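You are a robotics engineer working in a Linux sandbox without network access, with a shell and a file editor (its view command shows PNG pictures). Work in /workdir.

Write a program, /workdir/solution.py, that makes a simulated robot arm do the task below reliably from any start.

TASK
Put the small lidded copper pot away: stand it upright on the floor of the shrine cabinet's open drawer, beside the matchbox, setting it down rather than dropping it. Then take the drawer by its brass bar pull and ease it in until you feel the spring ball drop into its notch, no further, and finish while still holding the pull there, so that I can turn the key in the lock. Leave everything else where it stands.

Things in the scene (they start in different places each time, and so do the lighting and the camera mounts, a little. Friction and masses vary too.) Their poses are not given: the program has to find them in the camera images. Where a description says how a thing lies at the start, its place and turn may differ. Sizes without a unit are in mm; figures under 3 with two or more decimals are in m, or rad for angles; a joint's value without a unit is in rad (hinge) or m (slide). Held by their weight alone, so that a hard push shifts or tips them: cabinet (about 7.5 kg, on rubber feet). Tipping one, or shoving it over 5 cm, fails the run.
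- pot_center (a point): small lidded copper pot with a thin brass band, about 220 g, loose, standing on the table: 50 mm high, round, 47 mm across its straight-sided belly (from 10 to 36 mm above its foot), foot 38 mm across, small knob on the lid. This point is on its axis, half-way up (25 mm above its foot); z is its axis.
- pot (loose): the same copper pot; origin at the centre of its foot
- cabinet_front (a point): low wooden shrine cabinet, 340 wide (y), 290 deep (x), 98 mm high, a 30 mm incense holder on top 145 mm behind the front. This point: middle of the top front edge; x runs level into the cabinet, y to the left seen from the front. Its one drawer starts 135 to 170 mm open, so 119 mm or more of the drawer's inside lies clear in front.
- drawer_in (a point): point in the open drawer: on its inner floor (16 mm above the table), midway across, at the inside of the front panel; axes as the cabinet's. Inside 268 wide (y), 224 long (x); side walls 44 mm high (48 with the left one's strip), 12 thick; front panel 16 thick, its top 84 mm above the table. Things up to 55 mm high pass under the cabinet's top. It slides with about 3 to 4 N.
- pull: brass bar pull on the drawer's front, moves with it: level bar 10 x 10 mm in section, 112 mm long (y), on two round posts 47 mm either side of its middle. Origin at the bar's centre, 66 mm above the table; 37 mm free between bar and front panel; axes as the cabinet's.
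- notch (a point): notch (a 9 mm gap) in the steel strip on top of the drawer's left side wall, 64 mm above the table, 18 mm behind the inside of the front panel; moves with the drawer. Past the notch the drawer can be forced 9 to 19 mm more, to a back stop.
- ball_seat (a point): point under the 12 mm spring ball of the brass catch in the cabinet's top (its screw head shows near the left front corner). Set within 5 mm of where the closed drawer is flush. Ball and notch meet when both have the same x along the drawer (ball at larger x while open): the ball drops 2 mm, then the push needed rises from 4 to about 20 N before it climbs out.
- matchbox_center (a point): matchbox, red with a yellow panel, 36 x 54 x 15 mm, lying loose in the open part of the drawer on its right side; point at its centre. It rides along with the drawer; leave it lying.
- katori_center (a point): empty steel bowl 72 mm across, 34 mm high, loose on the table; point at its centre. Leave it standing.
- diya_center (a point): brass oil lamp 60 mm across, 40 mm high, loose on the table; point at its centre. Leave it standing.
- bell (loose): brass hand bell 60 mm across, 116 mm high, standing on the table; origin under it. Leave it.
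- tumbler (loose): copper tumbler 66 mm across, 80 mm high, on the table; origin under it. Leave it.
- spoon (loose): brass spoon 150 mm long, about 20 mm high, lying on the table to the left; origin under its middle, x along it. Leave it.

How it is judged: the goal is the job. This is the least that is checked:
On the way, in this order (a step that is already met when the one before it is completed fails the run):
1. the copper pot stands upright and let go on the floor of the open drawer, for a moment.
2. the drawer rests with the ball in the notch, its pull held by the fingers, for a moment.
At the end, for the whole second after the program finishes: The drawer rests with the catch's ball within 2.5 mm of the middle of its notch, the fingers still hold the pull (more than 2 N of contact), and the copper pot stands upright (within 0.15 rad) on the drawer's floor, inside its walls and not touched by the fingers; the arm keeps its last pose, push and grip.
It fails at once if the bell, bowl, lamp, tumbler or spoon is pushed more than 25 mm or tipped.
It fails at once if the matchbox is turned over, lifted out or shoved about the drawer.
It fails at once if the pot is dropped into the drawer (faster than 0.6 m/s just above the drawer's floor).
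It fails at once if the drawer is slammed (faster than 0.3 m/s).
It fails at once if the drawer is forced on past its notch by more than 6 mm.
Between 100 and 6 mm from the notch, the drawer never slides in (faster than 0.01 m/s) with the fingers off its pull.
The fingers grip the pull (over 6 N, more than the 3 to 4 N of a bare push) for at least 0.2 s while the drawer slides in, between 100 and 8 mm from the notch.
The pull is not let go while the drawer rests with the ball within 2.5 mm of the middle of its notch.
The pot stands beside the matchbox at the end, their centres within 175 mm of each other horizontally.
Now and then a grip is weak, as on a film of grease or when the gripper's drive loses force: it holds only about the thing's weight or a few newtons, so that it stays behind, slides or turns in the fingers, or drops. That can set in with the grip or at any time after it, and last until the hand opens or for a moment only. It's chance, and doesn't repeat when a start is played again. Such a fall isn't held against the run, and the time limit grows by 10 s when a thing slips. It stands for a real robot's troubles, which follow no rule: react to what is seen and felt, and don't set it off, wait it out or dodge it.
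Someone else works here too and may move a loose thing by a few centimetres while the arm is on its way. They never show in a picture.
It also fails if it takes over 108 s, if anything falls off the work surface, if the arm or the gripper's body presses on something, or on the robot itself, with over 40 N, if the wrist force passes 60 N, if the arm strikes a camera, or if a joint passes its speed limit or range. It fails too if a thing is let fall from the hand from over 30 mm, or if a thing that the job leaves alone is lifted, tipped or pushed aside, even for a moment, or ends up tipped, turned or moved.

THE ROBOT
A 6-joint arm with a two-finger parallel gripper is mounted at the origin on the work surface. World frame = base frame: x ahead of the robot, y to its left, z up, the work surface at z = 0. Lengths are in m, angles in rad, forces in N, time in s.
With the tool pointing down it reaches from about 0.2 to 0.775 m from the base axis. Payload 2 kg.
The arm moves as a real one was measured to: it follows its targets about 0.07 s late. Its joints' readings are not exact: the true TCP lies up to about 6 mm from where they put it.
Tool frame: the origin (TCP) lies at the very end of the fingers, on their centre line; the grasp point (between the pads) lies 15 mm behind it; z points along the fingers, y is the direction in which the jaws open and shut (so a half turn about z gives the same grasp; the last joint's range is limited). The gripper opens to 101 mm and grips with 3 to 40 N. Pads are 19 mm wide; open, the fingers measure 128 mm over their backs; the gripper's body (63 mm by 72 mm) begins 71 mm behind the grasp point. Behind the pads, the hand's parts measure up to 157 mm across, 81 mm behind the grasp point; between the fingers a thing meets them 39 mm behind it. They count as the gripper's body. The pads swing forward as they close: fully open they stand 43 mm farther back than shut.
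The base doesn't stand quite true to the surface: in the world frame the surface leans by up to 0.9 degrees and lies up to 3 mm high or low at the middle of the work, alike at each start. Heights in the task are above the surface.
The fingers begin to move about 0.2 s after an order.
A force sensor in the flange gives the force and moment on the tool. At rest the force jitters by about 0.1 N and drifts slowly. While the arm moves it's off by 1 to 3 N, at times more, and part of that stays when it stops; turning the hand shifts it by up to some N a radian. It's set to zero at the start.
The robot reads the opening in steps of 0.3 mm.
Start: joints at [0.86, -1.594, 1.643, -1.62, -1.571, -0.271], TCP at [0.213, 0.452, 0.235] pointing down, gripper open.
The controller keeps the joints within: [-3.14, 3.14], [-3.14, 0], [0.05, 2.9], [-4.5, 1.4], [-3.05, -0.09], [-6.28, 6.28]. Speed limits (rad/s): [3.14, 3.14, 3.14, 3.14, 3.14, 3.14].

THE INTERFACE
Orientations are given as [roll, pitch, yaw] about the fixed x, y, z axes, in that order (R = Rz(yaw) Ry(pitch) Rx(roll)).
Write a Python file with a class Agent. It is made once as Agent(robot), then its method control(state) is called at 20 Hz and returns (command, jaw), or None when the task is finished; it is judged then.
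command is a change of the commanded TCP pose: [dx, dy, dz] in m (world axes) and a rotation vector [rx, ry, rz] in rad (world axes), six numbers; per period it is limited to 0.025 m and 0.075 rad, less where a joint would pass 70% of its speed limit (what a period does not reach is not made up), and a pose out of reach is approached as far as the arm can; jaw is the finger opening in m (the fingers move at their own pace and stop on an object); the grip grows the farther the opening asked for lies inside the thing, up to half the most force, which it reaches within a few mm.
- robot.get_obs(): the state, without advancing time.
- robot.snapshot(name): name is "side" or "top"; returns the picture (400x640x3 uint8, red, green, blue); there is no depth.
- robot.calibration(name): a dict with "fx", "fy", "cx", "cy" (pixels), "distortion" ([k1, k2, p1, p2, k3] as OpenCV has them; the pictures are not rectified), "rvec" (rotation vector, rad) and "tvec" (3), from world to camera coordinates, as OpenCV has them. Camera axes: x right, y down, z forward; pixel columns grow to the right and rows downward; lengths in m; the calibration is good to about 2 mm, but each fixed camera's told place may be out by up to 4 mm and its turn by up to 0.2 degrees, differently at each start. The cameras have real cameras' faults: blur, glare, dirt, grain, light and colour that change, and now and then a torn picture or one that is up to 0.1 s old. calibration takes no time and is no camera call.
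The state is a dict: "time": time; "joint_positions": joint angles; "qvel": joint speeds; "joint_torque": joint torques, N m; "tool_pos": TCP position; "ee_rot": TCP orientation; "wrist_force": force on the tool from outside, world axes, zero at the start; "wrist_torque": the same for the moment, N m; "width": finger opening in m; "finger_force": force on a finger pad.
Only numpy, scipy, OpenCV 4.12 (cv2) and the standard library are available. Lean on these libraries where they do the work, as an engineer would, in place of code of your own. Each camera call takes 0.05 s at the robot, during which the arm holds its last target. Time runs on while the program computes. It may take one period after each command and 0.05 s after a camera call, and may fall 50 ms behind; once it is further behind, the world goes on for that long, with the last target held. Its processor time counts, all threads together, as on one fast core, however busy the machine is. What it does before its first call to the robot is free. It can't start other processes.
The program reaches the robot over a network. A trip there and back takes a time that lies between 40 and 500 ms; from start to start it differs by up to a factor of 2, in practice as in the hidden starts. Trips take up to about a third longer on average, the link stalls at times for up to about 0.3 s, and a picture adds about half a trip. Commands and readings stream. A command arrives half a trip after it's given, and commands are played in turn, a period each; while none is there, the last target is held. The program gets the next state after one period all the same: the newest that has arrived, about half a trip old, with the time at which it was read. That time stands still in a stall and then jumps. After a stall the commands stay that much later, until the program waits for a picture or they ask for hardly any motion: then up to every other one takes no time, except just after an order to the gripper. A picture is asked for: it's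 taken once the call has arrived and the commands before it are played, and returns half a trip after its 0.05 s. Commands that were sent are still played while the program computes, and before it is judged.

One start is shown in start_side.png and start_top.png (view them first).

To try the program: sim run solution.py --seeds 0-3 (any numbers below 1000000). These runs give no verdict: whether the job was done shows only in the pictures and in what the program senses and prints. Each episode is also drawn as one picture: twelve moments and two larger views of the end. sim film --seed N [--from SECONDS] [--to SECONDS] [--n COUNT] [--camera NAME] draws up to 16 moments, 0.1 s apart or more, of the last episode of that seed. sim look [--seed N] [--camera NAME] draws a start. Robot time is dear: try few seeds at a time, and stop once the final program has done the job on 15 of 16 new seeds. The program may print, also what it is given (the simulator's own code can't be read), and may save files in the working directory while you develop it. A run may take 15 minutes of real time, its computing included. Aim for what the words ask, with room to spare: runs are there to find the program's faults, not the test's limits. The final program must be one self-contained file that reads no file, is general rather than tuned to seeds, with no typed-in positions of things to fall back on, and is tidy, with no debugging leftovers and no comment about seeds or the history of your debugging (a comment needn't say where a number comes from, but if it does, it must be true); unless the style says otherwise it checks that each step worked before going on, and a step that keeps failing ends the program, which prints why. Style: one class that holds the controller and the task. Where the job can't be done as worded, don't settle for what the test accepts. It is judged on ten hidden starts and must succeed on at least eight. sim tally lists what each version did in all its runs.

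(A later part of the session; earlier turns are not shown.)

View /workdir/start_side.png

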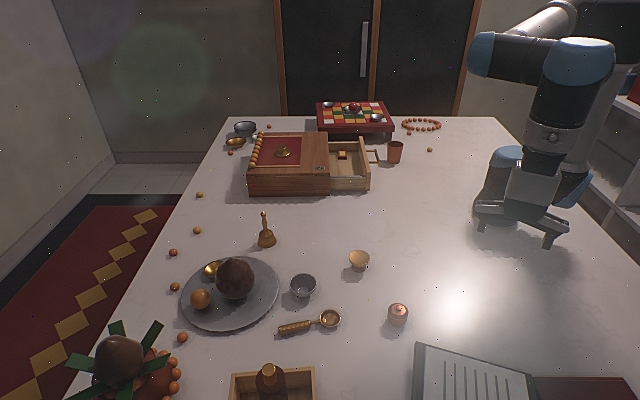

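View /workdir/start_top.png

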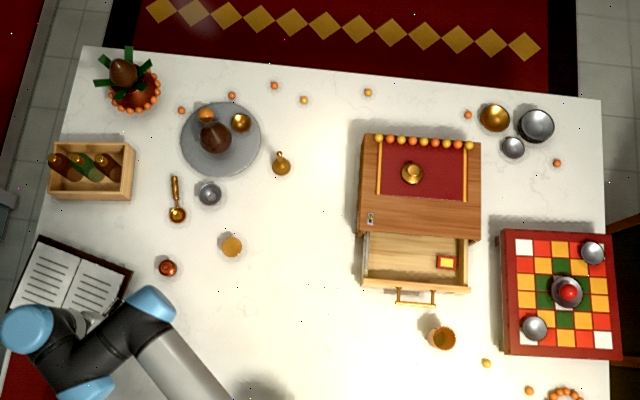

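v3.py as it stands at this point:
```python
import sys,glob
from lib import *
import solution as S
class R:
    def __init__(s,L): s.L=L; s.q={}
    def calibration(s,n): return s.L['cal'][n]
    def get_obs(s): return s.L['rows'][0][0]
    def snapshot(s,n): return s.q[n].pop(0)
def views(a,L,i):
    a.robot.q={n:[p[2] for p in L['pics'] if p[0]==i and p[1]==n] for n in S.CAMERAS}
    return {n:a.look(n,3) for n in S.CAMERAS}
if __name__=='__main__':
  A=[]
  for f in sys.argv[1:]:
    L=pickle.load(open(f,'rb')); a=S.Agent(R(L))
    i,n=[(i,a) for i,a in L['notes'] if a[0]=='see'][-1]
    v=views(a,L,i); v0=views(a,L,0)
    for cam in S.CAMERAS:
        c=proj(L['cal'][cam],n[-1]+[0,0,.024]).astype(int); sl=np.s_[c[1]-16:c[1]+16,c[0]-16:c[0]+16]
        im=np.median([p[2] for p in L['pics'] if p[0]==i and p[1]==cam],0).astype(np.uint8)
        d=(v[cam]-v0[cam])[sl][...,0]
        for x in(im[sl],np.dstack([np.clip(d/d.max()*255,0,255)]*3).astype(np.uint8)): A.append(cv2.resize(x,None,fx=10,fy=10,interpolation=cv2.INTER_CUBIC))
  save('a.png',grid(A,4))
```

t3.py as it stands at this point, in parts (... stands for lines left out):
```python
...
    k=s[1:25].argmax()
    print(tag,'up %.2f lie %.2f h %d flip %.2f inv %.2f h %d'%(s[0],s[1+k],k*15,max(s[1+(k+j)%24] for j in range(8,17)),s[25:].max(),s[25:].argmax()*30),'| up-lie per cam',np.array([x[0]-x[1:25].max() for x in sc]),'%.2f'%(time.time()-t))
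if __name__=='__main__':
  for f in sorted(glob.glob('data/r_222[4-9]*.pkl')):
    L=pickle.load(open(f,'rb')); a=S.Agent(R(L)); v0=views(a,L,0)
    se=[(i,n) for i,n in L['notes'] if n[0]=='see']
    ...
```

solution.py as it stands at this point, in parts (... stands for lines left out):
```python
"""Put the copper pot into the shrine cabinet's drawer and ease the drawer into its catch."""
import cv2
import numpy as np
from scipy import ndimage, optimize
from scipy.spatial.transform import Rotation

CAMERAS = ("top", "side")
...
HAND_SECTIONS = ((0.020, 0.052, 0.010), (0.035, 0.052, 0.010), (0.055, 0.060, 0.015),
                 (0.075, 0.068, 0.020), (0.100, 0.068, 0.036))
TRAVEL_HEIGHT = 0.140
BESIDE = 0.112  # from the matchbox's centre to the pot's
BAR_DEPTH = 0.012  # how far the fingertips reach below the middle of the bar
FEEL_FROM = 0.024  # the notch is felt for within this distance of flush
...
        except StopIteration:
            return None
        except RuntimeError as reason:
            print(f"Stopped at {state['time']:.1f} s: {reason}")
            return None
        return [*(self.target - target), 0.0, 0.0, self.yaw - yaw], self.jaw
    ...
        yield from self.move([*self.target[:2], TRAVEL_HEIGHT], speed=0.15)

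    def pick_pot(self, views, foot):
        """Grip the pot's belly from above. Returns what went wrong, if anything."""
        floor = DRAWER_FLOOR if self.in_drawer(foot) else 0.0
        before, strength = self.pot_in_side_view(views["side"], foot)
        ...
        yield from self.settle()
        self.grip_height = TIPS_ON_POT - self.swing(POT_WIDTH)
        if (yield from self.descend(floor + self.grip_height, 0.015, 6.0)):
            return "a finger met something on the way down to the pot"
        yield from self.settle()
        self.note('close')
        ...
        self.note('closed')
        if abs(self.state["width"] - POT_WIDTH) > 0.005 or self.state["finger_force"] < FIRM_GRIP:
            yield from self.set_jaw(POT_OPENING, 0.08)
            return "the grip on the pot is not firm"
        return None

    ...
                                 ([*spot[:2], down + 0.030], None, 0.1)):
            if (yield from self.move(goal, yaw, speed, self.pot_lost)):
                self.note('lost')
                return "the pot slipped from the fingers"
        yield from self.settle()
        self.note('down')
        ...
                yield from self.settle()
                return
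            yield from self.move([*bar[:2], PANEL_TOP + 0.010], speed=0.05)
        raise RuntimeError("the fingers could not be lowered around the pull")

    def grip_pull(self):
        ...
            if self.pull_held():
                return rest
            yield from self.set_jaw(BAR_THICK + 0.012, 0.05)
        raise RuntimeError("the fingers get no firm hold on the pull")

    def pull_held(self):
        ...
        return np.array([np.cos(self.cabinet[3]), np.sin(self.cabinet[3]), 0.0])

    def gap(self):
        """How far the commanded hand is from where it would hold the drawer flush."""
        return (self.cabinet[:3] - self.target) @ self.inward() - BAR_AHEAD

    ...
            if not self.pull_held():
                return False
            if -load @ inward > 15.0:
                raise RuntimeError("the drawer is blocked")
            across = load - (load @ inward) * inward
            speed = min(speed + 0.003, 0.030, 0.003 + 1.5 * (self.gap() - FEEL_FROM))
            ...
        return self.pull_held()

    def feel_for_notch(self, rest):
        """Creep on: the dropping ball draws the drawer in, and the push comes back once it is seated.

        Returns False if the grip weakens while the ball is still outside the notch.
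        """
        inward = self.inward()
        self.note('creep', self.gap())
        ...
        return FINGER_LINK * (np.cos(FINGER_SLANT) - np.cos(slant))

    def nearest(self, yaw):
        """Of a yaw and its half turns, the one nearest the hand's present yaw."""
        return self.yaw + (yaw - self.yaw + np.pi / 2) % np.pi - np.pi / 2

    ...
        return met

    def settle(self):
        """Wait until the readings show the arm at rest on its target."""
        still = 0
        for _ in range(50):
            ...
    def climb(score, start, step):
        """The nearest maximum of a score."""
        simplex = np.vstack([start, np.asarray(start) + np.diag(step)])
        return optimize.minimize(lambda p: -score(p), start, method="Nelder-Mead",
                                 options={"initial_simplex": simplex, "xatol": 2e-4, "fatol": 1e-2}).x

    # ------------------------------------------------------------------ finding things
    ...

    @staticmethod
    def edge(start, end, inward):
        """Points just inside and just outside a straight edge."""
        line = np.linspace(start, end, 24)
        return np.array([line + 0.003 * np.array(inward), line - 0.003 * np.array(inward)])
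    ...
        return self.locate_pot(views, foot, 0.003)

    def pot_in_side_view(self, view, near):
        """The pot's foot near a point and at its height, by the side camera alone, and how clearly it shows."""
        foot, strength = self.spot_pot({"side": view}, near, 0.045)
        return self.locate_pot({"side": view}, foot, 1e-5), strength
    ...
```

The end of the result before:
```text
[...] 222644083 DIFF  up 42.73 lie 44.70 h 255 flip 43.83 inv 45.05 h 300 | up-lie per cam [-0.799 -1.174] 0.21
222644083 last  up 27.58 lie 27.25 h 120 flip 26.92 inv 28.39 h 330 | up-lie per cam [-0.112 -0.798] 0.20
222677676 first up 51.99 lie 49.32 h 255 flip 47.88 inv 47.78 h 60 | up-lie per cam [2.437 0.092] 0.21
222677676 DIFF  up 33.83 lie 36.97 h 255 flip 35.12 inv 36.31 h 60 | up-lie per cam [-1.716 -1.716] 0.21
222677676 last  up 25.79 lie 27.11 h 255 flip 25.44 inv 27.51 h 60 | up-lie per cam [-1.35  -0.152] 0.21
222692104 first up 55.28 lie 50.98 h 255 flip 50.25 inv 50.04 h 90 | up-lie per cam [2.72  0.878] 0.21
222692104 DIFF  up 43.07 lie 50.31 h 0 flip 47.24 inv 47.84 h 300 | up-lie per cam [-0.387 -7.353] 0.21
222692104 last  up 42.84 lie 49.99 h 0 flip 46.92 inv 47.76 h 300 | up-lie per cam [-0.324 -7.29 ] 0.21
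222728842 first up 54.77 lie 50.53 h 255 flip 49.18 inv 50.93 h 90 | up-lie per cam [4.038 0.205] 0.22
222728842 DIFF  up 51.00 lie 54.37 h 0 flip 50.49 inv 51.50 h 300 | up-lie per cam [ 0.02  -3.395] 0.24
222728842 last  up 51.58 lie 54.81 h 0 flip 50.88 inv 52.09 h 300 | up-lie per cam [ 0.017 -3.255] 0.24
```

```bash
cd /workdir; cat > solution.py <<'E'
"""Put the copper pot into the shrine cabinet's drawer and ease the drawer into its catch.

Two fixed cameras find the things; touch decides where the pot lands and where the drawer stops.
The task is a generator that is advanced once per control period. Units are m, rad, N and s.
"""
import cv2
import numpy as np
from scipy import ndimage, optimize
from scipy.spatial.transform import Rotation

CAMERAS = ("top", "side")
RED, WARM, COPPER, LIGHT = range(4)  # the channels of a view

# The pot: (radius, height) profiles of its body and its knob. Poses are (tilt, heading of the lid).
POT_PARTS = (((0.0175, 0.0), (0.023, 0.010), (0.023, 0.036), (0.020, 0.040), (0.008, 0.044)),
             ((0.006, 0.043), (0.006, 0.050)))
POT_WIDTH, POT_MIDDLE = 0.047, 0.024
UPRIGHT = (0.0, 0.0)
LYING = [(np.pi / 2, heading) for heading in np.radians(np.arange(0, 360, 15))]
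POT_SEEN = 0.02  # least strength of a copper patch that counts as the pot

# The cabinet. Its frame lies on the table under the middle of the top front edge, x pointing inward.
CABINET_TOP, CABINET_DEPTH, CABINET_HALF = 0.098, 0.290, 0.170
CLOTH_FRONT, CLOTH_BACK, CLOTH_HALF = 0.105, 0.265, 0.118
PANEL_TOP, PANEL_THICK, PANEL_HALF = 0.084, 0.016, 0.148
DRAWER_FLOOR, DRAWER_HALF, WALL_TOP = 0.016, 0.134, 0.064
BAR_HEIGHT, BAR_AHEAD, BAR_THICK = 0.066, 0.042, 0.010

# The hand.
POT_OPENING, BAR_OPENING = 0.076, 0.032
GRIP_HEIGHT = 0.004  # of the TCP above the pot's foot; the swung-back fingertips stand higher
BAR_DEPTH = 0.012  # how far the fingertips reach below the middle of the bar
FIRM_GRIP = 10.0
# Height above the pot's foot, half length and half width of the hand standing open around the pot.
HAND_SECTIONS = ((0.020, 0.052, 0.010), (0.035, 0.052, 0.010), (0.055, 0.060, 0.015),
                 (0.075, 0.068, 0.020), (0.100, 0.068, 0.036))

# The moves.
PERIOD = 0.05
TRAVEL_HEIGHT = 0.140  # a carried pot clears the bell
BESIDE = 0.112  # from the matchbox's centre to the pot's
RIGHTING_TILT = np.radians(68)  # the hand still clears the table, and the pot settles onto its foot
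FEEL_FROM = 0.024  # the notch is felt for within this distance of flush
GIVE = 0.0001  # m/s per N of load across the drawer's runners
STIFFNESS = 7000.0  # N/m, of arm and grip along the drawer
ATTEMPTS = 5


class Agent:
    def __init__(self, robot):
        self.robot = robot
        self.cameras = {name: self.read_camera(name) for name in CAMERAS}
        self.state = robot.get_obs()
        self.forces = []

        # The command: TCP position, the hand's yaw, its tilt about the jaw axis, and the opening.
        self.target = np.array(self.state["tool_pos"], float)
        self.yaw, self.tilt = float(self.state["ee_rot"][2]), 0.0
        self.jaw = float(self.state["width"])
        self.lookout = self.target.copy()  # here the arm hides nothing from the cameras

        self.cabinet = None  # (x, y, z, yaw)
        self.opening = None  # of the drawer
        self.matchbox = None  # (x, y) in the cabinet's frame
        self.backdrop = {}  # the first views, with the pot painted out
        self.handled = False  # whether the pot has been touched, and so may have fallen over
        self.steps = self.task()

    def control(self, state):
        self.state = state
        self.forces = self.forces[-7:] + [np.array(state["wrist_force"])]
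        position, attitude = self.target.copy(), self.attitude()
        try:
            next(self.steps)
        except StopIteration:
            return None
        except RuntimeError as reason:
            print(f"Stopped at {state['time']:.1f} s: {reason}")
            return None
        turn = (self.attitude() * attitude.inv()).as_rotvec()
        return np.append(self.target - position, turn), float(self.jaw)

    # ------------------------------------------------------------------ the task

    def task(self):
        views, foot = self.survey()
        yield from self.stow_pot(views, foot)
        yield from self.close_drawer()
        print("Done: the pot is in the drawer, the ball is in its notch and the pull is held.")

    def survey(self):
        """Find everything the job needs. Returns the views and the pot's foot."""
        for _ in range(ATTEMPTS):
            views = {name: self.look(name, 3) for name in CAMERAS}
            self.cabinet = self.find_cabinet(views)
            if self.cabinet is None:
                continue
            self.opening = self.find_opening(views)
            if self.opening is None:
                continue
            self.matchbox = self.find_matchbox(views)
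            foot = self.find_pot(views, self.beside_cabinet)
            if self.matchbox is None or foot is None:
                continue
            foot, _ = self.fit_pot(views, foot, [UPRIGHT])
            self.backdrop = {name: self.paint_out(name, views[name], foot) for name in CAMERAS}
            return views, foot
        raise RuntimeError("the cabinet, its open drawer, the matchbox and the pot were not all found")

    def stow_pot(self, views, foot):
        """Get the pot standing in the drawer, looking afresh whenever something goes amiss."""
        pose = UPRIGHT
        for _ in range(ATTEMPTS):
            self.note('see', self.cabinet, self.opening, self.matchbox, pose, foot)
            trouble = yield from self.pick_pot(views, foot, pose)
            if trouble is None:
                trouble = yield from (self.place_pot() if pose == UPRIGHT else self.right_pot(views, pose[1]))
            if trouble is None:
                return
            print(f"{self.state['time']:.1f} s: {trouble}; looking again")
            self.jaw = POT_OPENING
            yield from self.rise()
            yield from self.move(self.lookout, tilt=0.0, speed=0.4)
            views, foot, pose = self.find_pot_again()
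            distance = np.linalg.norm(self.to_cabinet(foot)[:2] - self.matchbox)
            if pose == UPRIGHT and self.in_drawer(foot) and distance < 0.165:
                return
        raise RuntimeError("the pot could not be stood in the drawer")

    def pick_pot(self, views, foot, pose):
        """Grip the pot's belly from above. Returns what went wrong, if anything."""
        floor = DRAWER_FLOOR if self.in_drawer(foot) else 0.0
        before, strength = self.pot_from_side(views["side"], foot, pose)
        self.jaw = POT_OPENING
        yield from self.move([*foot[:2], TRAVEL_HEIGHT], self.grasp_yaw(views, foot, pose))
        now, seen = self.pot_from_side(self.look("side"), foot, pose)
        self.note('again', before, now, strength, seen)
        if seen < 0.4 * strength or np.linalg.norm(now - before) > 0.006:
            return "the pot has moved"
        yield from self.move([*foot[:2], floor + 0.043], speed=0.15)
        now, seen = self.pot_from_side(self.look("side"), foot, pose)
        self.note('low', now, seen)
        if seen > 0.6 * strength and np.linalg.norm(now - before) > 0.010:  # a finger may hide part of it
            return "the pot has moved"

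        self.handled = True
        if (yield from self.touch_down([(floor + GRIP_HEIGHT, 0.009)])):
            return "a finger met something on the way down to the pot"
        yield from self.set_jaw(POT_WIDTH - 0.012, 0.05)
        self.note('closed')
        if abs(self.state["width"] - POT_WIDTH) > 0.005 or self.state["finger_force"] < FIRM_GRIP:
            yield from self.set_jaw(POT_OPENING, 0.08)
            return "the grip on the pot is not firm"
        return None

    def pot_lost(self):
        return self.state["width"] < self.jaw + 0.002

    def carry(self, spot, height, yaw, tilt=0.0):
        """Take the pot over to a spot and set it down by touch, at about the given TCP height.

        Returns whether it stayed in the hand all the way. The feeling starts early enough
        for a pot that has slid down between the pads.
        """
        for goal, angles, speed in (([*self.target[:2], TRAVEL_HEIGHT], (), 0.18),
                                    ([*spot[:2], TRAVEL_HEIGHT], (yaw,), 0.25),
                                    ([*spot[:2], height + 0.030], (yaw, tilt), 0.15)):
            if (yield from self.move(goal, *angles, speed=speed, until=self.pot_lost)):
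                return False
        landed = yield from self.touch_down([(height + 0.007, 0.008), (height - 0.015, 0.003)])
        self.note('touch', landed)
        if self.pot_lost():
            return False
        if not landed:
            raise RuntimeError("nothing was felt under the pot")
        yield from self.set_jaw(POT_WIDTH + 0.020, 0.05)
        return True

    def place_pot(self):
        """Stand the pot beside the matchbox and go on to the pull. Returns what went wrong, if anything."""
        spot = self.to_world([(PANEL_THICK - self.opening) / 2, self.matchbox[1] + BESIDE, 0.0])
        spot[2] = DRAWER_FLOOR
        if not (yield from self.carry(spot, DRAWER_FLOOR + GRIP_HEIGHT, self.nearest(self.cabinet[3]))):
            return "the pot slipped from the fingers"
        yield from self.rise()
        yield from self.over_pull()
        view = self.look("side")
        now, seen = self.pot_from_side(view, spot, UPRIGHT)
        _, pose = self.fit_pot(self.changes({"side": view}), now, [UPRIGHT] + LYING[::2], 1.5)
        self.note('placed', spot, now, seen, pose)
        if seen < POT_SEEN or np.linalg.norm(now - spot) > 0.020 or pose != UPRIGHT:
            return "the pot is not seen standing where it was set down"
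        return None

    def right_pot(self, views, heading):
        """Stand a fallen pot up on free table near the base, by leaning the hand over to the left."""
        spots = [np.array([x, y, 0.0]) for x in (0.30, 0.26) for y in (0.05, -0.03)]
        spot = min(spots, key=lambda p: self.clutter(views, p + [-0.07, -0.06, 0.025], 0.005, (28, 60)).sum())
        lid_ahead = np.sign(np.cos(heading - self.yaw))
        turn = (-np.pi / 2 - heading + np.pi) % (2 * np.pi) - np.pi
        if not (yield from self.carry(spot, 0.021, self.yaw + turn, -lid_ahead * RIGHTING_TILT)):
            return "the pot slipped from the fingers"
        yield from self.move(self.target + self.attitude().apply([0, 0, 0.06]), speed=0.1)
        return "the fallen pot has been stood up"

    def close_drawer(self):
        yield from self.straddle_pull()
        for _ in range(ATTEMPTS):
            rest = self.force(6)
            yield from self.set_jaw(0.0, 0.03)
            self.note('grip')
            if (yield from self.slide_in(rest)) and (yield from self.feel_for_notch(rest)):
                return
            print(f"{self.state['time']:.1f} s: the grip on the pull is weak; gripping again")
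            yield from self.set_jaw(BAR_THICK + 0.012, 0.05)
        raise RuntimeError("the fingers get no firm hold on the pull")

    def over_pull(self, shift=0.0):
        bar = self.to_world([shift - self.opening - BAR_AHEAD, 0.0, 0.0])
        self.jaw = BAR_OPENING
        yield from self.move([*bar[:2], self.target[2]], self.nearest(self.cabinet[3] + np.pi / 2))

    def straddle_pull(self):
        """Lower one finger to each side of the bar."""
        for shift in (0.0, -0.007, 0.007):
            yield from self.over_pull(shift)
            yield from self.move([*self.target[:2], PANEL_TOP + 0.004], speed=0.1)
            if not (yield from self.touch_down([(BAR_HEIGHT - BAR_DEPTH, 0.008)])):
                yield from self.settle()
                return
            yield from self.move([*self.target[:2], PANEL_TOP + 0.010], speed=0.05)
        raise RuntimeError("the fingers could not be lowered around the pull")

    def pull_held(self):
        return abs(self.state["width"] - BAR_THICK) < 0.004 and self.state["finger_force"] > FIRM_GRIP

    def inward(self):
        return np.array([np.cos(self.cabinet[3]), np.sin(self.cabinet[3]), 0.0])

    def gap(self):
        """How far the commanded hand is from where it would hold the drawer flush."""
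        return -self.to_cabinet(self.target)[0] - BAR_AHEAD

    def slide_in(self, rest):
        """Push the drawer to just short of the catch, giving way across its runners.

        `rest` is the wrist force of the free hand. Returns whether the grip stayed firm.
        """
        inward, speed = self.inward(), 0.0
        while self.gap() > FEEL_FROM and self.pull_held():
            load = self.force(3) - rest
            if -load @ inward > 15.0:
                raise RuntimeError("the drawer is blocked")
            across = load - (load @ inward) * inward
            speed = min(speed + 0.003, 0.030, 0.003 + 1.5 * (self.gap() - FEEL_FROM))
            self.target = self.target + (speed * inward + GIVE * across) * PERIOD
            yield
        yield from self.settle()
        return self.pull_held()

    def feel_for_notch(self, rest):
        """Creep on: the dropping ball draws the drawer in, and the push comes back once it is seated.

        Returns False if the grip weakens while the ball is still outside the notch.
        """
        inward = self.inward()
        self.note('creep', self.gap())

        def push():
            return (rest - self.force(3)) @ inward

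        pushes, dropped_at, halted = [push()], None, 0.0
        while True:
            extra = push() - np.median(pushes[-50:])  # over what the sliding drawer takes
            if dropped_at is not None:
                if extra > 1.0 or dropped_at - self.gap() > 0.006:
                    break
            elif extra < -6.0:
                dropped_at = self.gap()
                self.note('drop', self.gap())
            elif extra > 7.0 or self.gap() < -FEEL_FROM:
                break
            else:
                pushes.append(push())
            if dropped_at is None and not self.pull_held():
                halted += PERIOD
                if halted > 0.8:  # the readings have caught up, and they show no drop
                    return False
            else:
                halted = 0.0
                speed = 0.003 if dropped_at is None and extra > -3.0 else 0.001
                self.target = self.target + inward * speed * PERIOD
            yield

        # Ease off to a light push, so that the ball rests in the middle of the notch.
        self.note('stop', self.gap(), push())
        yield from self.wait(0.8)
        excess = np.clip((push() - 2.0) / STIFFNESS, 0.0, 0.003)
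        yield from self.move(self.target - inward * excess, speed=0.003)
        yield from self.wait(0.8)
        self.note('end', self.gap(), push())
        if dropped_at is None:
            raise RuntimeError("the ball was not felt to drop into its notch")
        if self.state["finger_force"] < 2.0:
            raise RuntimeError("the ball is in its notch, but the fingers no longer hold the pull")
        return True

    # ------------------------------------------------------------------ moving

    def attitude(self):
        """The commanded hand's frame, with z pointing from the fingers back to the wrist."""
        return Rotation.from_euler("yz", [self.tilt, self.yaw])

    def nearest(self, yaw):
        """Of a yaw and its half turns, the one nearest the hand's present yaw."""
        return self.yaw + (yaw - self.yaw + np.pi / 2) % np.pi - np.pi / 2

    def force(self, count):
        """The mean of the latest wrist forces. The sensor drifts, so only differences are used."""
        return np.mean(self.forces[-count:], axis=0)

    @staticmethod
    def wait(seconds):
        for _ in range(round(seconds / PERIOD)):
            yield

    def move(self, goal, yaw=None, tilt=None, speed=0.3, until=None):
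        """A smooth straight move at the given top speed. Returns True if `until` cut it short."""
        start = np.append(self.target, [self.yaw, self.tilt])
        way = np.append(goal, [self.yaw if yaw is None else yaw, self.tilt if tilt is None else tilt]) - start
        length = np.linalg.norm(way[:3])
        cruise = max(length / speed, np.linalg.norm(way[3:]) / 1.0, PERIOD)
        ramp = np.hanning(round(min(0.5, 0.15 + 2 * length / cruise) / PERIOD) + 2)[1:-1]
        profile = np.cumsum(np.convolve(np.ones(int(np.ceil(cruise / PERIOD))), ramp))
        for share in profile / profile[-1]:
            if until is not None and until():
                return True
            pose = start + share * way
            self.target, self.yaw, self.tilt = pose[:3], pose[3], pose[4]
            yield
        return False

    def rise(self):
        yield from self.move([*self.target[:2], TRAVEL_HEIGHT], speed=0.18)

    def settle(self):
        """Wait until the readings show the arm at rest on its target."""
        still = 0
        for _ in range(50):
            arrived = np.linalg.norm(self.state["tool_pos"] - self.target) < 0.002
            still = still + 1 if arrived and np.abs(self.state["qvel"]).max() < 0.015 else 0
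            if still >= 4:
                return
            yield

    def touch_down(self, stages):
        """Go straight down in stages of (height, speed). Returns True if the hand met something.

        The readings come late, so the speeds are low and a touch is eased off at once.
        """
        yield from self.settle()
        rest = self.force(4)[2]

        def touched():
            return self.force(2)[2] - rest > 4.0

        for height, speed in stages:
            if (yield from self.move([*self.target[:2], height], speed=speed, until=touched)):
                break
        else:
            for _ in range(40):
                if touched() or self.state["tool_pos"][2] - self.target[2] < 0.0005:
                    break
                yield
        if not touched():
            return False
        self.target = np.array([*self.target[:2], self.state["tool_pos"][2]])
        yield
        return True

    def set_jaw(self, width, speed):
        """Move the fingers at a gentle pace, and give them and their readings time to follow."""
        count = int(abs(width - self.jaw) / speed / PERIOD) + 2
        for opening in np.linspace(self.jaw, width, count)[1:]:
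            self.jaw = opening
            yield
        yield from self.wait(1.1)

    # ------------------------------------------------------------------ the cameras

    def read_camera(self, name):
        c = dict(self.robot.calibration(name))
        c["K"] = np.array([[c["fx"], 0, c["cx"]], [0, c["fy"], c["cy"]], [0, 0, 1.0]])
        for key in ("rvec", "tvec", "distortion"):
            c[key] = np.asarray(c[key], float)
        c["R"] = cv2.Rodrigues(c["rvec"])[0]
        return c

    def project(self, name, points):
        c = self.cameras[name]
        points = np.asarray(points, float)
        pixels = cv2.projectPoints(points.reshape(-1, 3), c["rvec"], c["tvec"], c["K"], c["distortion"])[0]
        return pixels.reshape(points.shape[:-1] + (2,))

    def plan_view(self, name, image, corner, step, size, yaw=0.0):
        """Resample an image on a level grid: columns run along x and rows along y, turned by yaw."""
        c = self.cameras[name]
        axes = c["R"] @ Rotation.from_euler("z", yaw).as_matrix()[:, :2] * step
        grid_to_camera = np.column_stack([axes, c["R"] @ corner + c["tvec"]])
        maps = cv2.initUndistortRectifyMap(c["K"], c["distortion"], np.linalg.inv(grid_to_camera),
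                                           np.eye(3), size, cv2.CV_32FC1)
        return cv2.remap(image, *maps, cv2.INTER_LINEAR)

    def look(self, name, count=1):
        """A view: colour ratios against the white table, which shadows and exposure hardly change."""
        shots = np.array([self.robot.snapshot(name) for _ in range(count)])
        image = np.sort(shots, axis=0)[count // 2]  # the median of three is free of a torn picture
        smooth = cv2.medianBlur(image, 3)
        dead = cv2.absdiff(image, smooth).max(axis=2) > 70
        image = cv2.GaussianBlur(np.where(dead[..., None], smooth, image).astype(np.float32), (0, 0), 0.6)
        table = self.plan_view(name, image, [0.3, -0.3, 0.0], 0.01, (55, 85)).reshape(-1, 3)
        brightness = table.sum(axis=1)
        white = np.median(table[brightness >= np.median(brightness)], axis=0)
        r, g, b = cv2.split(image / np.maximum(white, 1.0))
        total = r + g + b + 0.25
        copper = np.minimum(r - 1.6 * g + 0.6 * b, r - b)
        return cv2.merge([(r - g) / total, (r - b) / total, copper / total, (r + g + b) / 3])

    def changes(self, views):
        """Views less the backdrop: the pot stands out in them, and other copper or red things do not."""
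        return {name: view - self.backdrop[name] for name, view in views.items()}

    def paint_out(self, name, view, foot):
        mask = np.zeros(view.shape[:2], np.uint8)
        for outline in self.pot_outlines(name, foot, UPRIGHT):
            cv2.fillConvexPoly(mask, np.round(outline).astype(np.int32), 1)
        hole, rim = (cv2.dilate(mask, np.ones((size, size))) > 0 for size in (5, 11))
        return np.where(hole[..., None], np.median(view[rim & ~hole], axis=0), view)

    # ------------------------------------------------------------------ finding the cabinet

    def to_world(self, points, cabinet=None):
        cabinet = self.cabinet if cabinet is None else cabinet
        return np.asarray(points, float) @ Rotation.from_euler("z", cabinet[3]).as_matrix().T + cabinet[:3]

    def to_cabinet(self, points):
        return (points - self.cabinet[:3]) @ Rotation.from_euler("z", self.cabinet[3]).as_matrix()

    @staticmethod
    def edge(start, end, inward):
        """Points just inside and just outside a straight edge."""
        line, offset = np.linspace(start, end, 24), 0.003 * np.array(inward)
        return np.array([line + offset, line - offset])

    def contrast(self, name, image, edges):
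        """The mean step in an image across each of some edges."""
        pixels = self.project(name, edges)
        values = ndimage.map_coordinates(image, [pixels[..., 1], pixels[..., 0]], order=1, mode="nearest")
        return (values[..., 0, :] - values[..., 1, :]).mean(axis=-1)

    def find_cabinet(self, views):
        """(x, y, z, yaw) of the cabinet: a match of its top with the red cloth, refined on their edges."""
        step, half, corner = 0.005, 42, np.array([0.35, -0.65, CABINET_TOP])
        plans = [self.plan_view(n, views[n], corner, step, (150, 210))[..., [RED, WARM]] for n in CAMERAS]
        grid = np.stack(np.meshgrid(*[np.arange(-half, half + 1) * step] * 2), axis=-1)
        best, rough = 0.45, None
        for yaw in np.radians(np.arange(-30, 31, 3)):
            local = grid @ Rotation.from_euler("z", yaw).as_matrix()[:2, :2]
            x, y = local[..., 0] + CABINET_DEPTH / 2, np.abs(local[..., 1])
            model = np.zeros(x.shape + (2,), np.float32)
            model[(x < 0) & (y < PANEL_HALF)] = 0.05, 0.15
            model[(x > 0) & (x < CABINET_DEPTH) & (y < CABINET_HALF)] = 0.18, 0.28
            model[(x > CLOTH_FRONT) & (x < CLOTH_BACK) & (y < CLOTH_HALF)] = 0.45, 0.45
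            match = np.mean([cv2.matchTemplate(p, model, cv2.TM_CCOEFF_NORMED) for p in plans], axis=0)
            _, score, _, cell = cv2.minMaxLoc(match)
            if score > best:
                middle = np.array([*(corner[:2] + (np.array(cell) + half) * step), 0.0, yaw])
                best, rough = score, np.append(self.to_world([-CABINET_DEPTH / 2, 0, 0], middle), yaw)
        if rough is None:
            return None

        lines = [((CLOTH_FRONT, -0.11), (CLOTH_FRONT, 0.11), (1, 0)),
                 ((0.0, -0.12), (0.0, 0.12), (1, 0)),
                 ((0.115, CLOTH_HALF), (0.25, CLOTH_HALF), (0, -1)),
                 ((0.115, -CLOTH_HALF), (0.25, -CLOTH_HALF), (0, 1))]
        edges = np.array([self.edge((*a, CABINET_TOP), (*b, CABINET_TOP), (*n, 0)) for a, b, n in lines])

        def misfit(cabinet):
            steps = [self.contrast(n, views[n][..., RED], self.to_world(edges, cabinet)) for n in CAMERAS]
            return (cabinet[2] / 0.04) ** 2 - np.sqrt(np.maximum(steps, 0) + 1e-3).sum()

        simplex = np.vstack([rough, rough + np.diag([0.003, 0.003, 0.003, 0.015])])
        return optimize.minimize(misfit, rough, method="Nelder-Mead",
                                 options={"initial_simplex": simplex, "xatol": 2e-4, "fatol": 1e-2}).x

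    def find_opening(self, views):
        """How far the drawer stands out, from the edges of its pull and of its front panel."""
        near, far = -BAR_AHEAD - BAR_THICK / 2, -BAR_AHEAD + BAR_THICK / 2
        bar = [self.edge((near, -0.05, BAR_HEIGHT), (near, 0.05, BAR_HEIGHT), (1, 0, 0)),
               self.edge((far, -0.035, BAR_HEIGHT), (far, 0.035, BAR_HEIGHT), (-1, 0, 0))]
        panel = {"top": self.edge((0, 0.06, 0.010), (0, 0.14, 0.010), (1, 0, 0)),
                 "side": self.edge((0, PANEL_HALF, 0.015), (0, PANEL_HALF, 0.075), (1, 0, 0))}
        openings = np.arange(0.120, 0.185, 0.001)
        slide = np.outer(openings, [-1, 0, 0])[:, None, None, None]
        score = sum(self.contrast(n, views[n][..., WARM], self.to_world(slide + [*bar, panel[n]]))
                    for n in CAMERAS).sum(axis=1)
        return openings[score.argmax()] if score.max() > 0.06 else None

    def find_matchbox(self, views):
        """The matchbox's centre in the cabinet's frame: the red patch in the drawer's right half."""
        step = 0.002
        corner = np.array([PANEL_THICK - self.opening, -DRAWER_HALF, DRAWER_FLOOR + 0.012])
        size = int(-corner[0] / step), int(DRAWER_HALF / step)
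        plans = [self.plan_view(n, views[n], self.to_world(corner), step, size, self.cabinet[3])[..., COPPER]
                 for n in CAMERAS]
        red = sum(plan - np.median(plan) for plan in plans)
        _, peak, _, (column, row) = cv2.minMaxLoc(cv2.blur(red, (18, 27), borderType=cv2.BORDER_CONSTANT))
        if peak < 0.03:
            return None
        patch = np.zeros_like(red)
        window = np.s_[max(row - 32, 0):row + 32, max(column - 18, 0):column + 18]
        patch[window] = red[window] > peak / 2
        return corner[:2] + np.array(ndimage.center_of_mass(patch))[::-1] * step

    def in_drawer(self, points):
        local = self.to_cabinet(points)
        x, y = local[..., 0], local[..., 1]
        return (x > PANEL_THICK - self.opening) & (x < 0) & (np.abs(y) < DRAWER_HALF)

    def beside_cabinet(self, points):
        return self.to_cabinet(points)[..., 1] > CABINET_HALF

    def off_cabinet_top(self, points):
        local = self.to_cabinet(points)
        return (local[..., 0] < 0) | (np.abs(local[..., 1]) > CABINET_HALF)

    # ------------------------------------------------------------------ finding the pot

    def copper_patch(self, views, centre, reach, allowed=None):
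        """The foot of the strongest pot-sized copper patch around a point, and its strength."""
        step = 0.003
        cells = int(reach / step) + 20
        span = np.arange(-cells, cells + 1) * step
        corner = centre + [span[0], span[0], POT_MIDDLE]
        responses = []
        for name, view in views.items():
            plan = self.plan_view(name, view, corner, step, (len(span),) * 2)[..., COPPER].clip(0)
            stretch = 1.0 if name == "top" else 1.5  # seen aslant, the pot is drawn out
            radius = np.hypot(*np.meshgrid(np.arange(-13, 14) * step, np.arange(-19, 20) * step / stretch))
            disc, ring = radius < 0.021, (radius > 0.027) & (radius < 0.038)
            responses.append(cv2.filter2D(plan, -1, disc / disc.sum() - 2 * ring / ring.sum()).clip(0))
        strength = np.sqrt(responses).mean(axis=0) ** 2  # a patch that only one camera sees counts little
        feet = np.stack([*np.meshgrid(span, span), np.zeros_like(strength)], axis=-1) + centre
        inside = np.abs(feet - centre).max(axis=-1) <= reach
        if allowed is not None:
            inside &= allowed(feet) & (np.linalg.norm(feet, axis=-1) < 0.775)
        cell = np.unravel_index(np.argmax(np.where(inside, strength, -1.0)), strength.shape)
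        return feet[cell], strength[cell]

    def find_pot(self, views, allowed):
        """The rough place of the pot's foot anywhere within reach, or None."""
        foot, strength = self.copper_patch(views, np.array([0.58, 0.15, 0.0]), 0.42, allowed)
        self.note('strength', strength, foot)
        if self.in_drawer(foot):
            foot[2] = DRAWER_FLOOR
        return foot if strength > POT_SEEN else None

    def find_pot_again(self):
        """New views, and the foot and pose of the pot wherever it has got to."""
        for _ in range(3):
            views = {name: self.look(name, 3 if self.handled else 1) for name in CAMERAS}
            changes = self.changes(views)
            foot = self.find_pot(changes, self.off_cabinet_top)
            if foot is not None:
                return (views, *self.fit_pot(changes, foot, [UPRIGHT] + LYING if self.handled else [UPRIGHT]))
        raise RuntimeError("the pot is nowhere to be seen within reach")

    def pot_from_side(self, view, near, pose):
        """The pot's foot near a point and at its height, by the side camera alone, and how clearly it shows."""
        changes = self.changes({"side": view})
        foot, strength = self.copper_patch(changes, near, 0.045)
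        return self.fit_pot(changes, foot, [pose])[0], strength

    def pot_outlines(self, name, foot, pose):
        """The outlines, in pixels, of the pot's body and knob; `foot` is the point under its middle."""
        turn = np.linspace(0, 2 * np.pi, 24, endpoint=False)
        outlines = []
        for part in POT_PARTS:
            points = [(r * np.cos(a), r * np.sin(a), z - POT_MIDDLE) for r, z in part for a in turn]
            pixels = self.project(name, Rotation.from_euler("yz", pose).apply(points) + foot + [0, 0, POT_MIDDLE])
            outlines.append(cv2.convexHull(pixels.astype(np.float32))[:, 0])
        return outlines

    def match_pot(self, name, view, foot, pose):
        """How well the pot's outline in a pose matches a view near a place, and the pixel of its middle."""
        zoom, size, search = 4, 39, 5
        middle = self.project(name, foot + [0, 0, POT_MIDDLE])
        red = cv2.getRectSubPix(view[..., RED].copy(), (size + 2 * search,) * 2, tuple(middle))
        level = max(np.percentile(red[18:-18, 18:-18], 75), 0.02)
        red = cv2.resize((red / (0.6 * level)).clip(0, 1), None, fx=zoom, fy=zoom, interpolation=cv2.INTER_CUBIC)
        mask = np.zeros((size * zoom,) * 2, np.float32)
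        for outline in self.pot_outlines(name, foot, pose):
            cv2.fillConvexPoly(mask, np.round((outline - middle) * zoom + (len(mask) - 1) / 2).astype(np.int32), 1)
        rim = cv2.GaussianBlur(mask, (0, 0), 2.5) - cv2.GaussianBlur(mask, (0, 0), 7)
        _, score, _, cell = cv2.minMaxLoc(cv2.matchTemplate(red, rim / np.linalg.norm(rim), cv2.TM_CCORR))
        return score, middle + np.array(cell) / zoom - search

    def fit_pot(self, views, foot, poses, favour=0.5):
        """The exact foot and the best of some poses; the first pose has a head start of `favour`."""
        matches = [{name: self.match_pot(name, view, foot, pose) for name, view in views.items()} for pose in poses]
        scores = [sum(score for score, _ in match.values()) for match in matches]
        scores[0] += favour
        best = int(np.argmax(scores))
        if len(poses) > 1: self.note('scores', scores[0] - favour - max(scores[1:]), poses[best])

        def misfit(p):
            errors = [self.project(n, p + [0, 0, POT_MIDDLE]) - pixel for n, (_, pixel) in matches[best].items()]
            return np.append(errors, (p[2] - foot[2]) / 0.003)

        return optimize.least_squares(misfit, foot).x, poses[best]

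    # ------------------------------------------------------------------ keeping clear of things

    def clutter(self, views, corner, step, size):
        """How surely, from 0 to 1, both cameras see something other than table on a level grid."""
        filled = 1.0
        for name, view in views.items():
            plan = self.plan_view(name, view, corner, step, size)
            table = cv2.morphologyEx(plan[..., LIGHT], cv2.MORPH_CLOSE, np.ones((25, 25)))
            dark = (0.80 - plan[..., LIGHT] / np.maximum(cv2.GaussianBlur(table, (0, 0), 4), 0.05)) / 0.5
            coloured = (plan[..., WARM] - np.percentile(plan[..., WARM], 30) - 0.04) / 0.08
            filled = filled * np.maximum(dark, coloured).clip(0, 1)
        return filled

    def drawer_solids(self, points):
        """Whether points in and over the drawer lie in its walls, its front or the cabinet."""
        x, y, z = np.moveaxis(self.to_cabinet(points), -1, 0)
        return ((x > 0) & (z < CABINET_TOP) | (x < PANEL_THICK - self.opening) & (z < PANEL_TOP)
                | (np.abs(y) > DRAWER_HALF) & (z < WALL_TOP)
                | (np.hypot(x - self.matchbox[0], y - self.matchbox[1]) < 0.027) & (z < 0.045))

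    def grasp_yaw(self, views, foot, pose):
        """The yaw that keeps the open hand farthest from the pot's neighbours; a lying pot is gripped across."""
        if pose == UPRIGHT:
            yaws = self.yaw + np.radians(np.arange(-90, 90, 5))
        else:
            yaws = np.array([self.nearest(pose[1])])
        step = 0.004
        x, y = np.meshgrid(*[np.arange(-40, 41) * step] * 2)
        sin, cos = np.sin(yaws)[:, None, None], np.cos(yaws)[:, None, None]
        along, across = np.abs(sin * x - cos * y), np.abs(cos * x + sin * y)
        cost, overlap = 0.05 * np.abs(yaws - self.yaw), np.zeros(len(yaws))
        for height, half_length, half_width in HAND_SECTIONS:
            points = foot + np.stack([x, y, np.full_like(x, height)], axis=-1)
            if self.in_drawer(foot):
                filled = self.drawer_solids(points)
            else:
                filled = self.clutter(views, points[0, 0], step, x.shape) * (np.hypot(x, y) > 0.034)
            gap = np.hypot((along - half_length).clip(0), (across - half_width).clip(0))
            cost += (filled * np.exp(-gap / 0.008)).sum(axis=(1, 2))
            overlap = np.maximum(overlap, ((filled > 0.9) & (gap == 0)).sum(axis=(1, 2)))
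        best = cost.argmin()
        self.note('yaw', yaws[best], overlap[best], cost[best])
        if overlap[best] > (2 if self.in_drawer(foot) else 15):
            raise RuntimeError("there is no room for the fingers around the pot")
        return yaws[best]
E
cat > t4.py <<'E'
from v3 import *
import time
np.set_printoptions(precision=4,suppress=True,linewidth=200)
S.Agent.note=lambda s,*a: print('  ',*a,end=';')
def first(L,pics):
    a=S.Agent(R(L)); a.robot.q=pics; t=time.time(); v,foot=a.survey(); a.grasp_yaw(v,foot,S.UPRIGHT)
    print(foot,'%.2f'%(time.time()-t),end='')
    a.find_pot(v,lambda p:a.beside_cabinet(p)&(np.linalg.norm(p-foot,axis=-1)>.045)); print()
    return a
for d in load(): first({'cal':d['cal'],'rows':[(d['st'],)]},{n:list(d[n]) for n in S.CAMERAS})
for f in sorted(glob.glob('data/r_222[4-9]*.pkl')):
    L=pickle.load(open(f,'rb')); P=lambda i:{n:[p[2] for p in L['pics'] if p[0]==i and p[1]==n] for n in S.CAMERAS}
    print(f[7:16],end=''); a=first(L,P(0))
    for i,n in L['notes']:
        if n[0]=='see' and i>0:
            a.handled=True; a.robot.q=P(i); print('     again',end=''); v,foot,pose=a.find_pot_again(); print(foot,n[-1],end='')
            try: a.grasp_yaw(v,foot,pose)
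            except RuntimeError as e: print(e,end='')
            print()
        if n[0]=='placed':
            a.robot.q=P(i); v=a.look('side'); spot=n[1].copy(); spot[2]=.016
            now,seen=a.pot_from_side(v,spot,S.UPRIGHT); print('     placed',now-spot,seen,end=''); a.fit_pot(a.changes({'side':v}),now,[S.UPRIGHT]+S.LYING[::2],1.5); print()
E
python3 t4.py
```

```text
   strength 0.11257699 [0.439 0.447 0.   ];   yaw 2.3527304764218644 0.0 0.19294642961078323;[0.4397 0.446  0.0013] 0.43   strength 0.017141668 [0.574 0.483 0.   ];
   strength 0.14161694 [0.604 0.318 0.   ];   yaw 1.3927993878436502 0.0 0.9594172403104559;[ 0.6027  0.3192 -0.0011] 0.42   strength 0.029159823 [0.376 0.54  0.   ];
   strength 0.11760739 [0.553 0.144 0.   ];   yaw 1.6546107756552595 0.0 0.16113653172680142;[ 0.5542  0.144  -0.0004] 0.43   strength 0.012197982 [0.37 0.54 0.  ];
   strength 0.09218545 [0.55  0.141 0.   ];   yaw 0.9564670747543325 0.0 0.3142652680131701;[ 0.5508  0.1414 -0.0002] 0.39   strength 0.020656714 [0.367 0.54  0.   ];
   strength 0.12595247 [0.685 0.177 0.   ];   yaw 2.614529864336866 0.0 2.422592535679549;[ 0.6836  0.1748 -0.0013] 0.38   strength 0.019713175 [0.37  0.543 0.   ];
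   strength 0.096966766 [0.469 0.237 0.   ];   yaw 1.567356313030717 0.0 0.6782772445093508;[ 0.4679  0.2368 -0.0005] 0.38   strength 0.014071039 [0.37  0.534 0.   ];
   strength 0.12833133 [0.559 0.282 0.   ];   yaw 0.2583113739851949 0.0 0.37996598307596885;[ 0.5578  0.2815 -0.0011] 0.38   strength 0.035035554 [0.565 0.495 0.   ];
   strength 0.11227751 [0.352 0.234 0.   ];   yaw 0.1710689114352515 0.0 0.23652357638332858;[ 0.3516  0.2319 -0.0018] 0.31   strength 0.035431188 [0.367 0.54  0.   ];
   strength 0.23129931 [0.451 0.162 0.   ];   yaw 1.392787387794136 0.0 3.4523153689415884;[0.4507 0.1624 0.0006] 0.30   strength 0.06316597 [0.514 0.48  0.   ];
   strength 0.05427609 [0.538 0.255 0.   ];   yaw -0.17798493885617273 0.0 0.3051663834280628;[ 0.5378  0.2576 -0.0022] 0.31   strength 0.023010645 [0.619 0.24  0.   ];
   strength 0.091864675 [0.562 0.441 0.   ];   yaw 1.5673323132165264 0.0 6.659415871566228;[0.5593 0.4385 0.    ] 0.28   strength 0.006348441 [0.505 0.504 0.   ];
   strength 0.12103331 [0.448 0.258 0.   ];   yaw 1.3928113878313806 0.0 0.15718028880642967;[ 0.4484  0.2574 -0.0021] 0.28   strength 0.01572222 [0.364 0.537 0.   ];
222403994   strength 0.09302848 [0.55  0.141 0.   ];   yaw 0.9564670747543325 0.0 0.31474739609308827;[ 0.5508  0.1414 -0.0002] 0.32   strength 0.020911057 [0.367 0.537 0.   ];
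     again   strength 0.091346465 [0.538 0.165 0.   ];   scores 3.343273162841797 (0.0, 0.0);[ 0.5381  0.1631 -0.0001] [ 0.5378  0.163  -0.0002]   yaw 0.9564670747543325 0.0 0.2760920240192865;
     placed [ 0.     -0.0055  0.    ] 0.07392193   scores 0.5484275817871094 (0.0, 0.0);
222404014   strength 0.098142296 [0.469 0.237 0.   ];   yaw 1.567356313030717 0.0 0.7159957628253882;[ 0.4679  0.2368 -0.0005] 0.28   strength 0.013826149 [0.37  0.534 0.   ];
     placed [0.0068 0.0045 0.    ] 0.09850151   scores 0.06894111633300781 (0.0, 0.0);
222404215   strength 0.123710714 [0.685 0.177 0.   ];   yaw 2.614529864336866 0.0 2.649347680278741;[ 0.6836  0.1748 -0.0013] 0.27   strength 0.018297255 [0.565 0.45  0.   ];
     placed [0.0033 0.0066 0.    ] 0.1038574   scores 0.5522518157958984 (0.0, 0.0);
222404216   strength 0.14439447 [0.604 0.318 0.   ];   yaw 1.3927993878436502 0.0 0.9891844289575549;[ 0.603   0.3197 -0.0008] 0.47   strength 0.030245742 [0.373 0.54  0.   ];
     again   strength 0.14026487 [0.619 0.309 0.   ];   scores 2.4911537170410156 (0.0, 0.0);[ 0.6199  0.3102 -0.0011] [ 0.6198  0.3108 -0.0012]   yaw 2.439996939040248 0.0 2.775247471648901;
     placed [0.0077 0.0105 0.    ] 0.080070816   scores 0.3561439514160156 (0.0, 0.0);
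222476089   strength 0.12950182 [0.559 0.282 0.   ];   yaw 0.5201107617843443 0.0 0.3515081484757315;[ 0.5581  0.2815 -0.0011] 0.47   strength 0.031664383 [0.565 0.495 0.   ];
     placed [0.0007 0.0019 0.    ] 0.06584853   scores 1.0491294860839844 (0.0, 0.0);
222477307   strength 0.1127345 [0.352 0.234 0.   ];   yaw 0.1710689114352515 0.0 0.24305263763672325;[ 0.3516  0.2319 -0.0018] 0.48   strength 0.035904564 [0.367 0.54  0.   ];
     placed [0.0027 0.0009 0.    ] 0.0544178   scores 0.3426685333251953 (0.0, 0.0);
222486099   strength 0.22812986 [0.451 0.162 0.   ];   yaw 1.392787387794136 0.0 3.439637669644328;[0.4507 0.1624 0.0006] 0.32   strength 0.060957223 [0.514 0.48  0.   ];
     again   strength 0.22486173 [0.46  0.174 0.   ];   scores 3.8530635833740234 (0.0, 0.0);[0.4597 0.1749 0.0008] [0.4596 0.1758 0.001 ]   yaw 1.3055209251944195 0.0 2.8635750243910705;
     placed [-0.0018 -0.0061  0.    ] 0.0764533   scores 0.3337535858154297 (0.0, 0.0);
222491500   strength 0.055405833 [0.538 0.255 0.   ];   yaw -0.17798493885617273 0.0 0.29929750184127935;[ 0.5378  0.2576 -0.0022] 0.47   strength 0.023980698 [0.619 0.24  0.   ];
     again   strength 0.057424087 [0.52  0.246 0.   ];   scores 2.808065414428711 (0.0, 0.0);[ 0.5187  0.247  -0.0021] [ 0.5184  0.2476 -0.002 ]   yaw -0.4397843266553221 0.0 0.19956875340197394;
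     placed [0.0038 0.0137 0.    ] 0.07576837   scores 0.5513668060302734 (0.0, 0.0);
222643066   strength 0.09718282 [0.55  0.327 0.   ];   yaw 0.8692126122578092 3.0 12.555741328113202;[0.549  0.3287 0.0016] 0.30   strength 0.012050197 [0.367 0.543 0.   ];
     again   strength 0.101975955 [0.532 0.3   0.   ];   scores 2.83428955078125 (0.0, 0.0);[0.5317 0.3018 0.0016] [0.5318 0.3021 0.0012]   yaw 0.9564790748575256 6.0 18.414760869099528;
     again   strength 0.101515226 [0.532 0.303 0.   ];   scores 3.32818603515625 (0.0, 0.0);[0.5321 0.3027 0.0014] [0.5321 0.3028 0.0011]   yaw 0.9564790748575256 6.0 19.165337753667895;
222643701   strength 0.1192871 [0.49 0.27 0.  ];   yaw 2.0036526259303584 0.0 0.3348345314357317;[0.49   0.2689 0.0005] 0.28   strength 0.010691475 [0.364 0.543 0.   ];
     again   strength 0.118872195 [0.493 0.27  0.   ];   scores 3.1302356719970703 (0.0, 0.0);[0.493  0.2702 0.0006] [0.4931 0.27   0.    ]   yaw 2.0036526259303584 0.0 0.32462823960189946;
222644083   strength 0.11515845 [0.649 0.24  0.   ];   yaw 2.178209551191617 0.0 28.999870119696823;[0.6478 0.2359 0.0004] 0.28   strength 0.016188266 [0.523 0.501 0.   ];
     again   strength 0.10136767 [ 0.523 -0.108  0.   ];   scores -2.2393226623535156 (1.5707963267948966, np.float64(4.4505895925855405));[ 0.5205 -0.1054  0.0168] [ 0.5214 -0.105   0.0179]   yaw 1.3089969389957474 60.0 323.84955620151834;there is no room for the fingers around the pot
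222677676   strength 0.11242869 [0.349 0.345 0.   ];   yaw 1.1309999999950195 0.0 0.5466124955980926;[ 0.3506  0.343  -0.0011] 0.40   strength 0.021899788 [0.364 0.534 0.   ];
     again   strength 0.12156963 [0.37  0.342 0.   ];   scores 3.599651336669922 (0.0, 0.0);[ 0.3702  0.3389 -0.0009] [ 0.3701  0.3385 -0.0013]   yaw 0.9564670747955866 0.0 2.894874092286832;
     again   strength 0.10032529 [ 0.508 -0.195  0.   ];   scores -3.417393684387207 (1.5707963267948966, np.float64(4.4505895925855405));[ 0.5041 -0.1916  0.0145] [ 0.5045 -0.1907  0.0163]   yaw 1.3089969389957474 21.0 138.8625743453881;there is no room for the fingers around the pot
222692104   strength 0.075784035 [0.349 0.342 0.   ];   yaw 1.5673083130079855 0.0 0.16972249569042147;[0.3498 0.3426 0.0008] 0.41   strength 0.009898659 [0.364 0.54  0.   ];
     again   strength 0.09020834 [0.205 0.33  0.   ];   scores -6.646600723266602 (1.5707963267948966, np.float64(0.0));[ 0.2062  0.3318 -0.0005] [ 0.2037  0.3336 -0.0008]   yaw 0.0 42.0 135.8132940544723;there is no room for the fingers around the pot
222728842   strength 0.1693445 [0.346 0.414 0.   ];   yaw 1.4800658503978956 0.0 0.3661727662395882;[0.3476 0.4124 0.0002] 0.42   strength 0.04383447 [0.37  0.543 0.   ];
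     again   strength 0.14514677 [0.433 0.429 0.   ];   scores -2.840047836303711 (1.5707963267948966, np.float64(0.2617993877991494));[0.437  0.428  0.0006] [0.4344 0.4278 0.0001]   yaw 0.26179938779914935 0.0 6.462672387458169;
```

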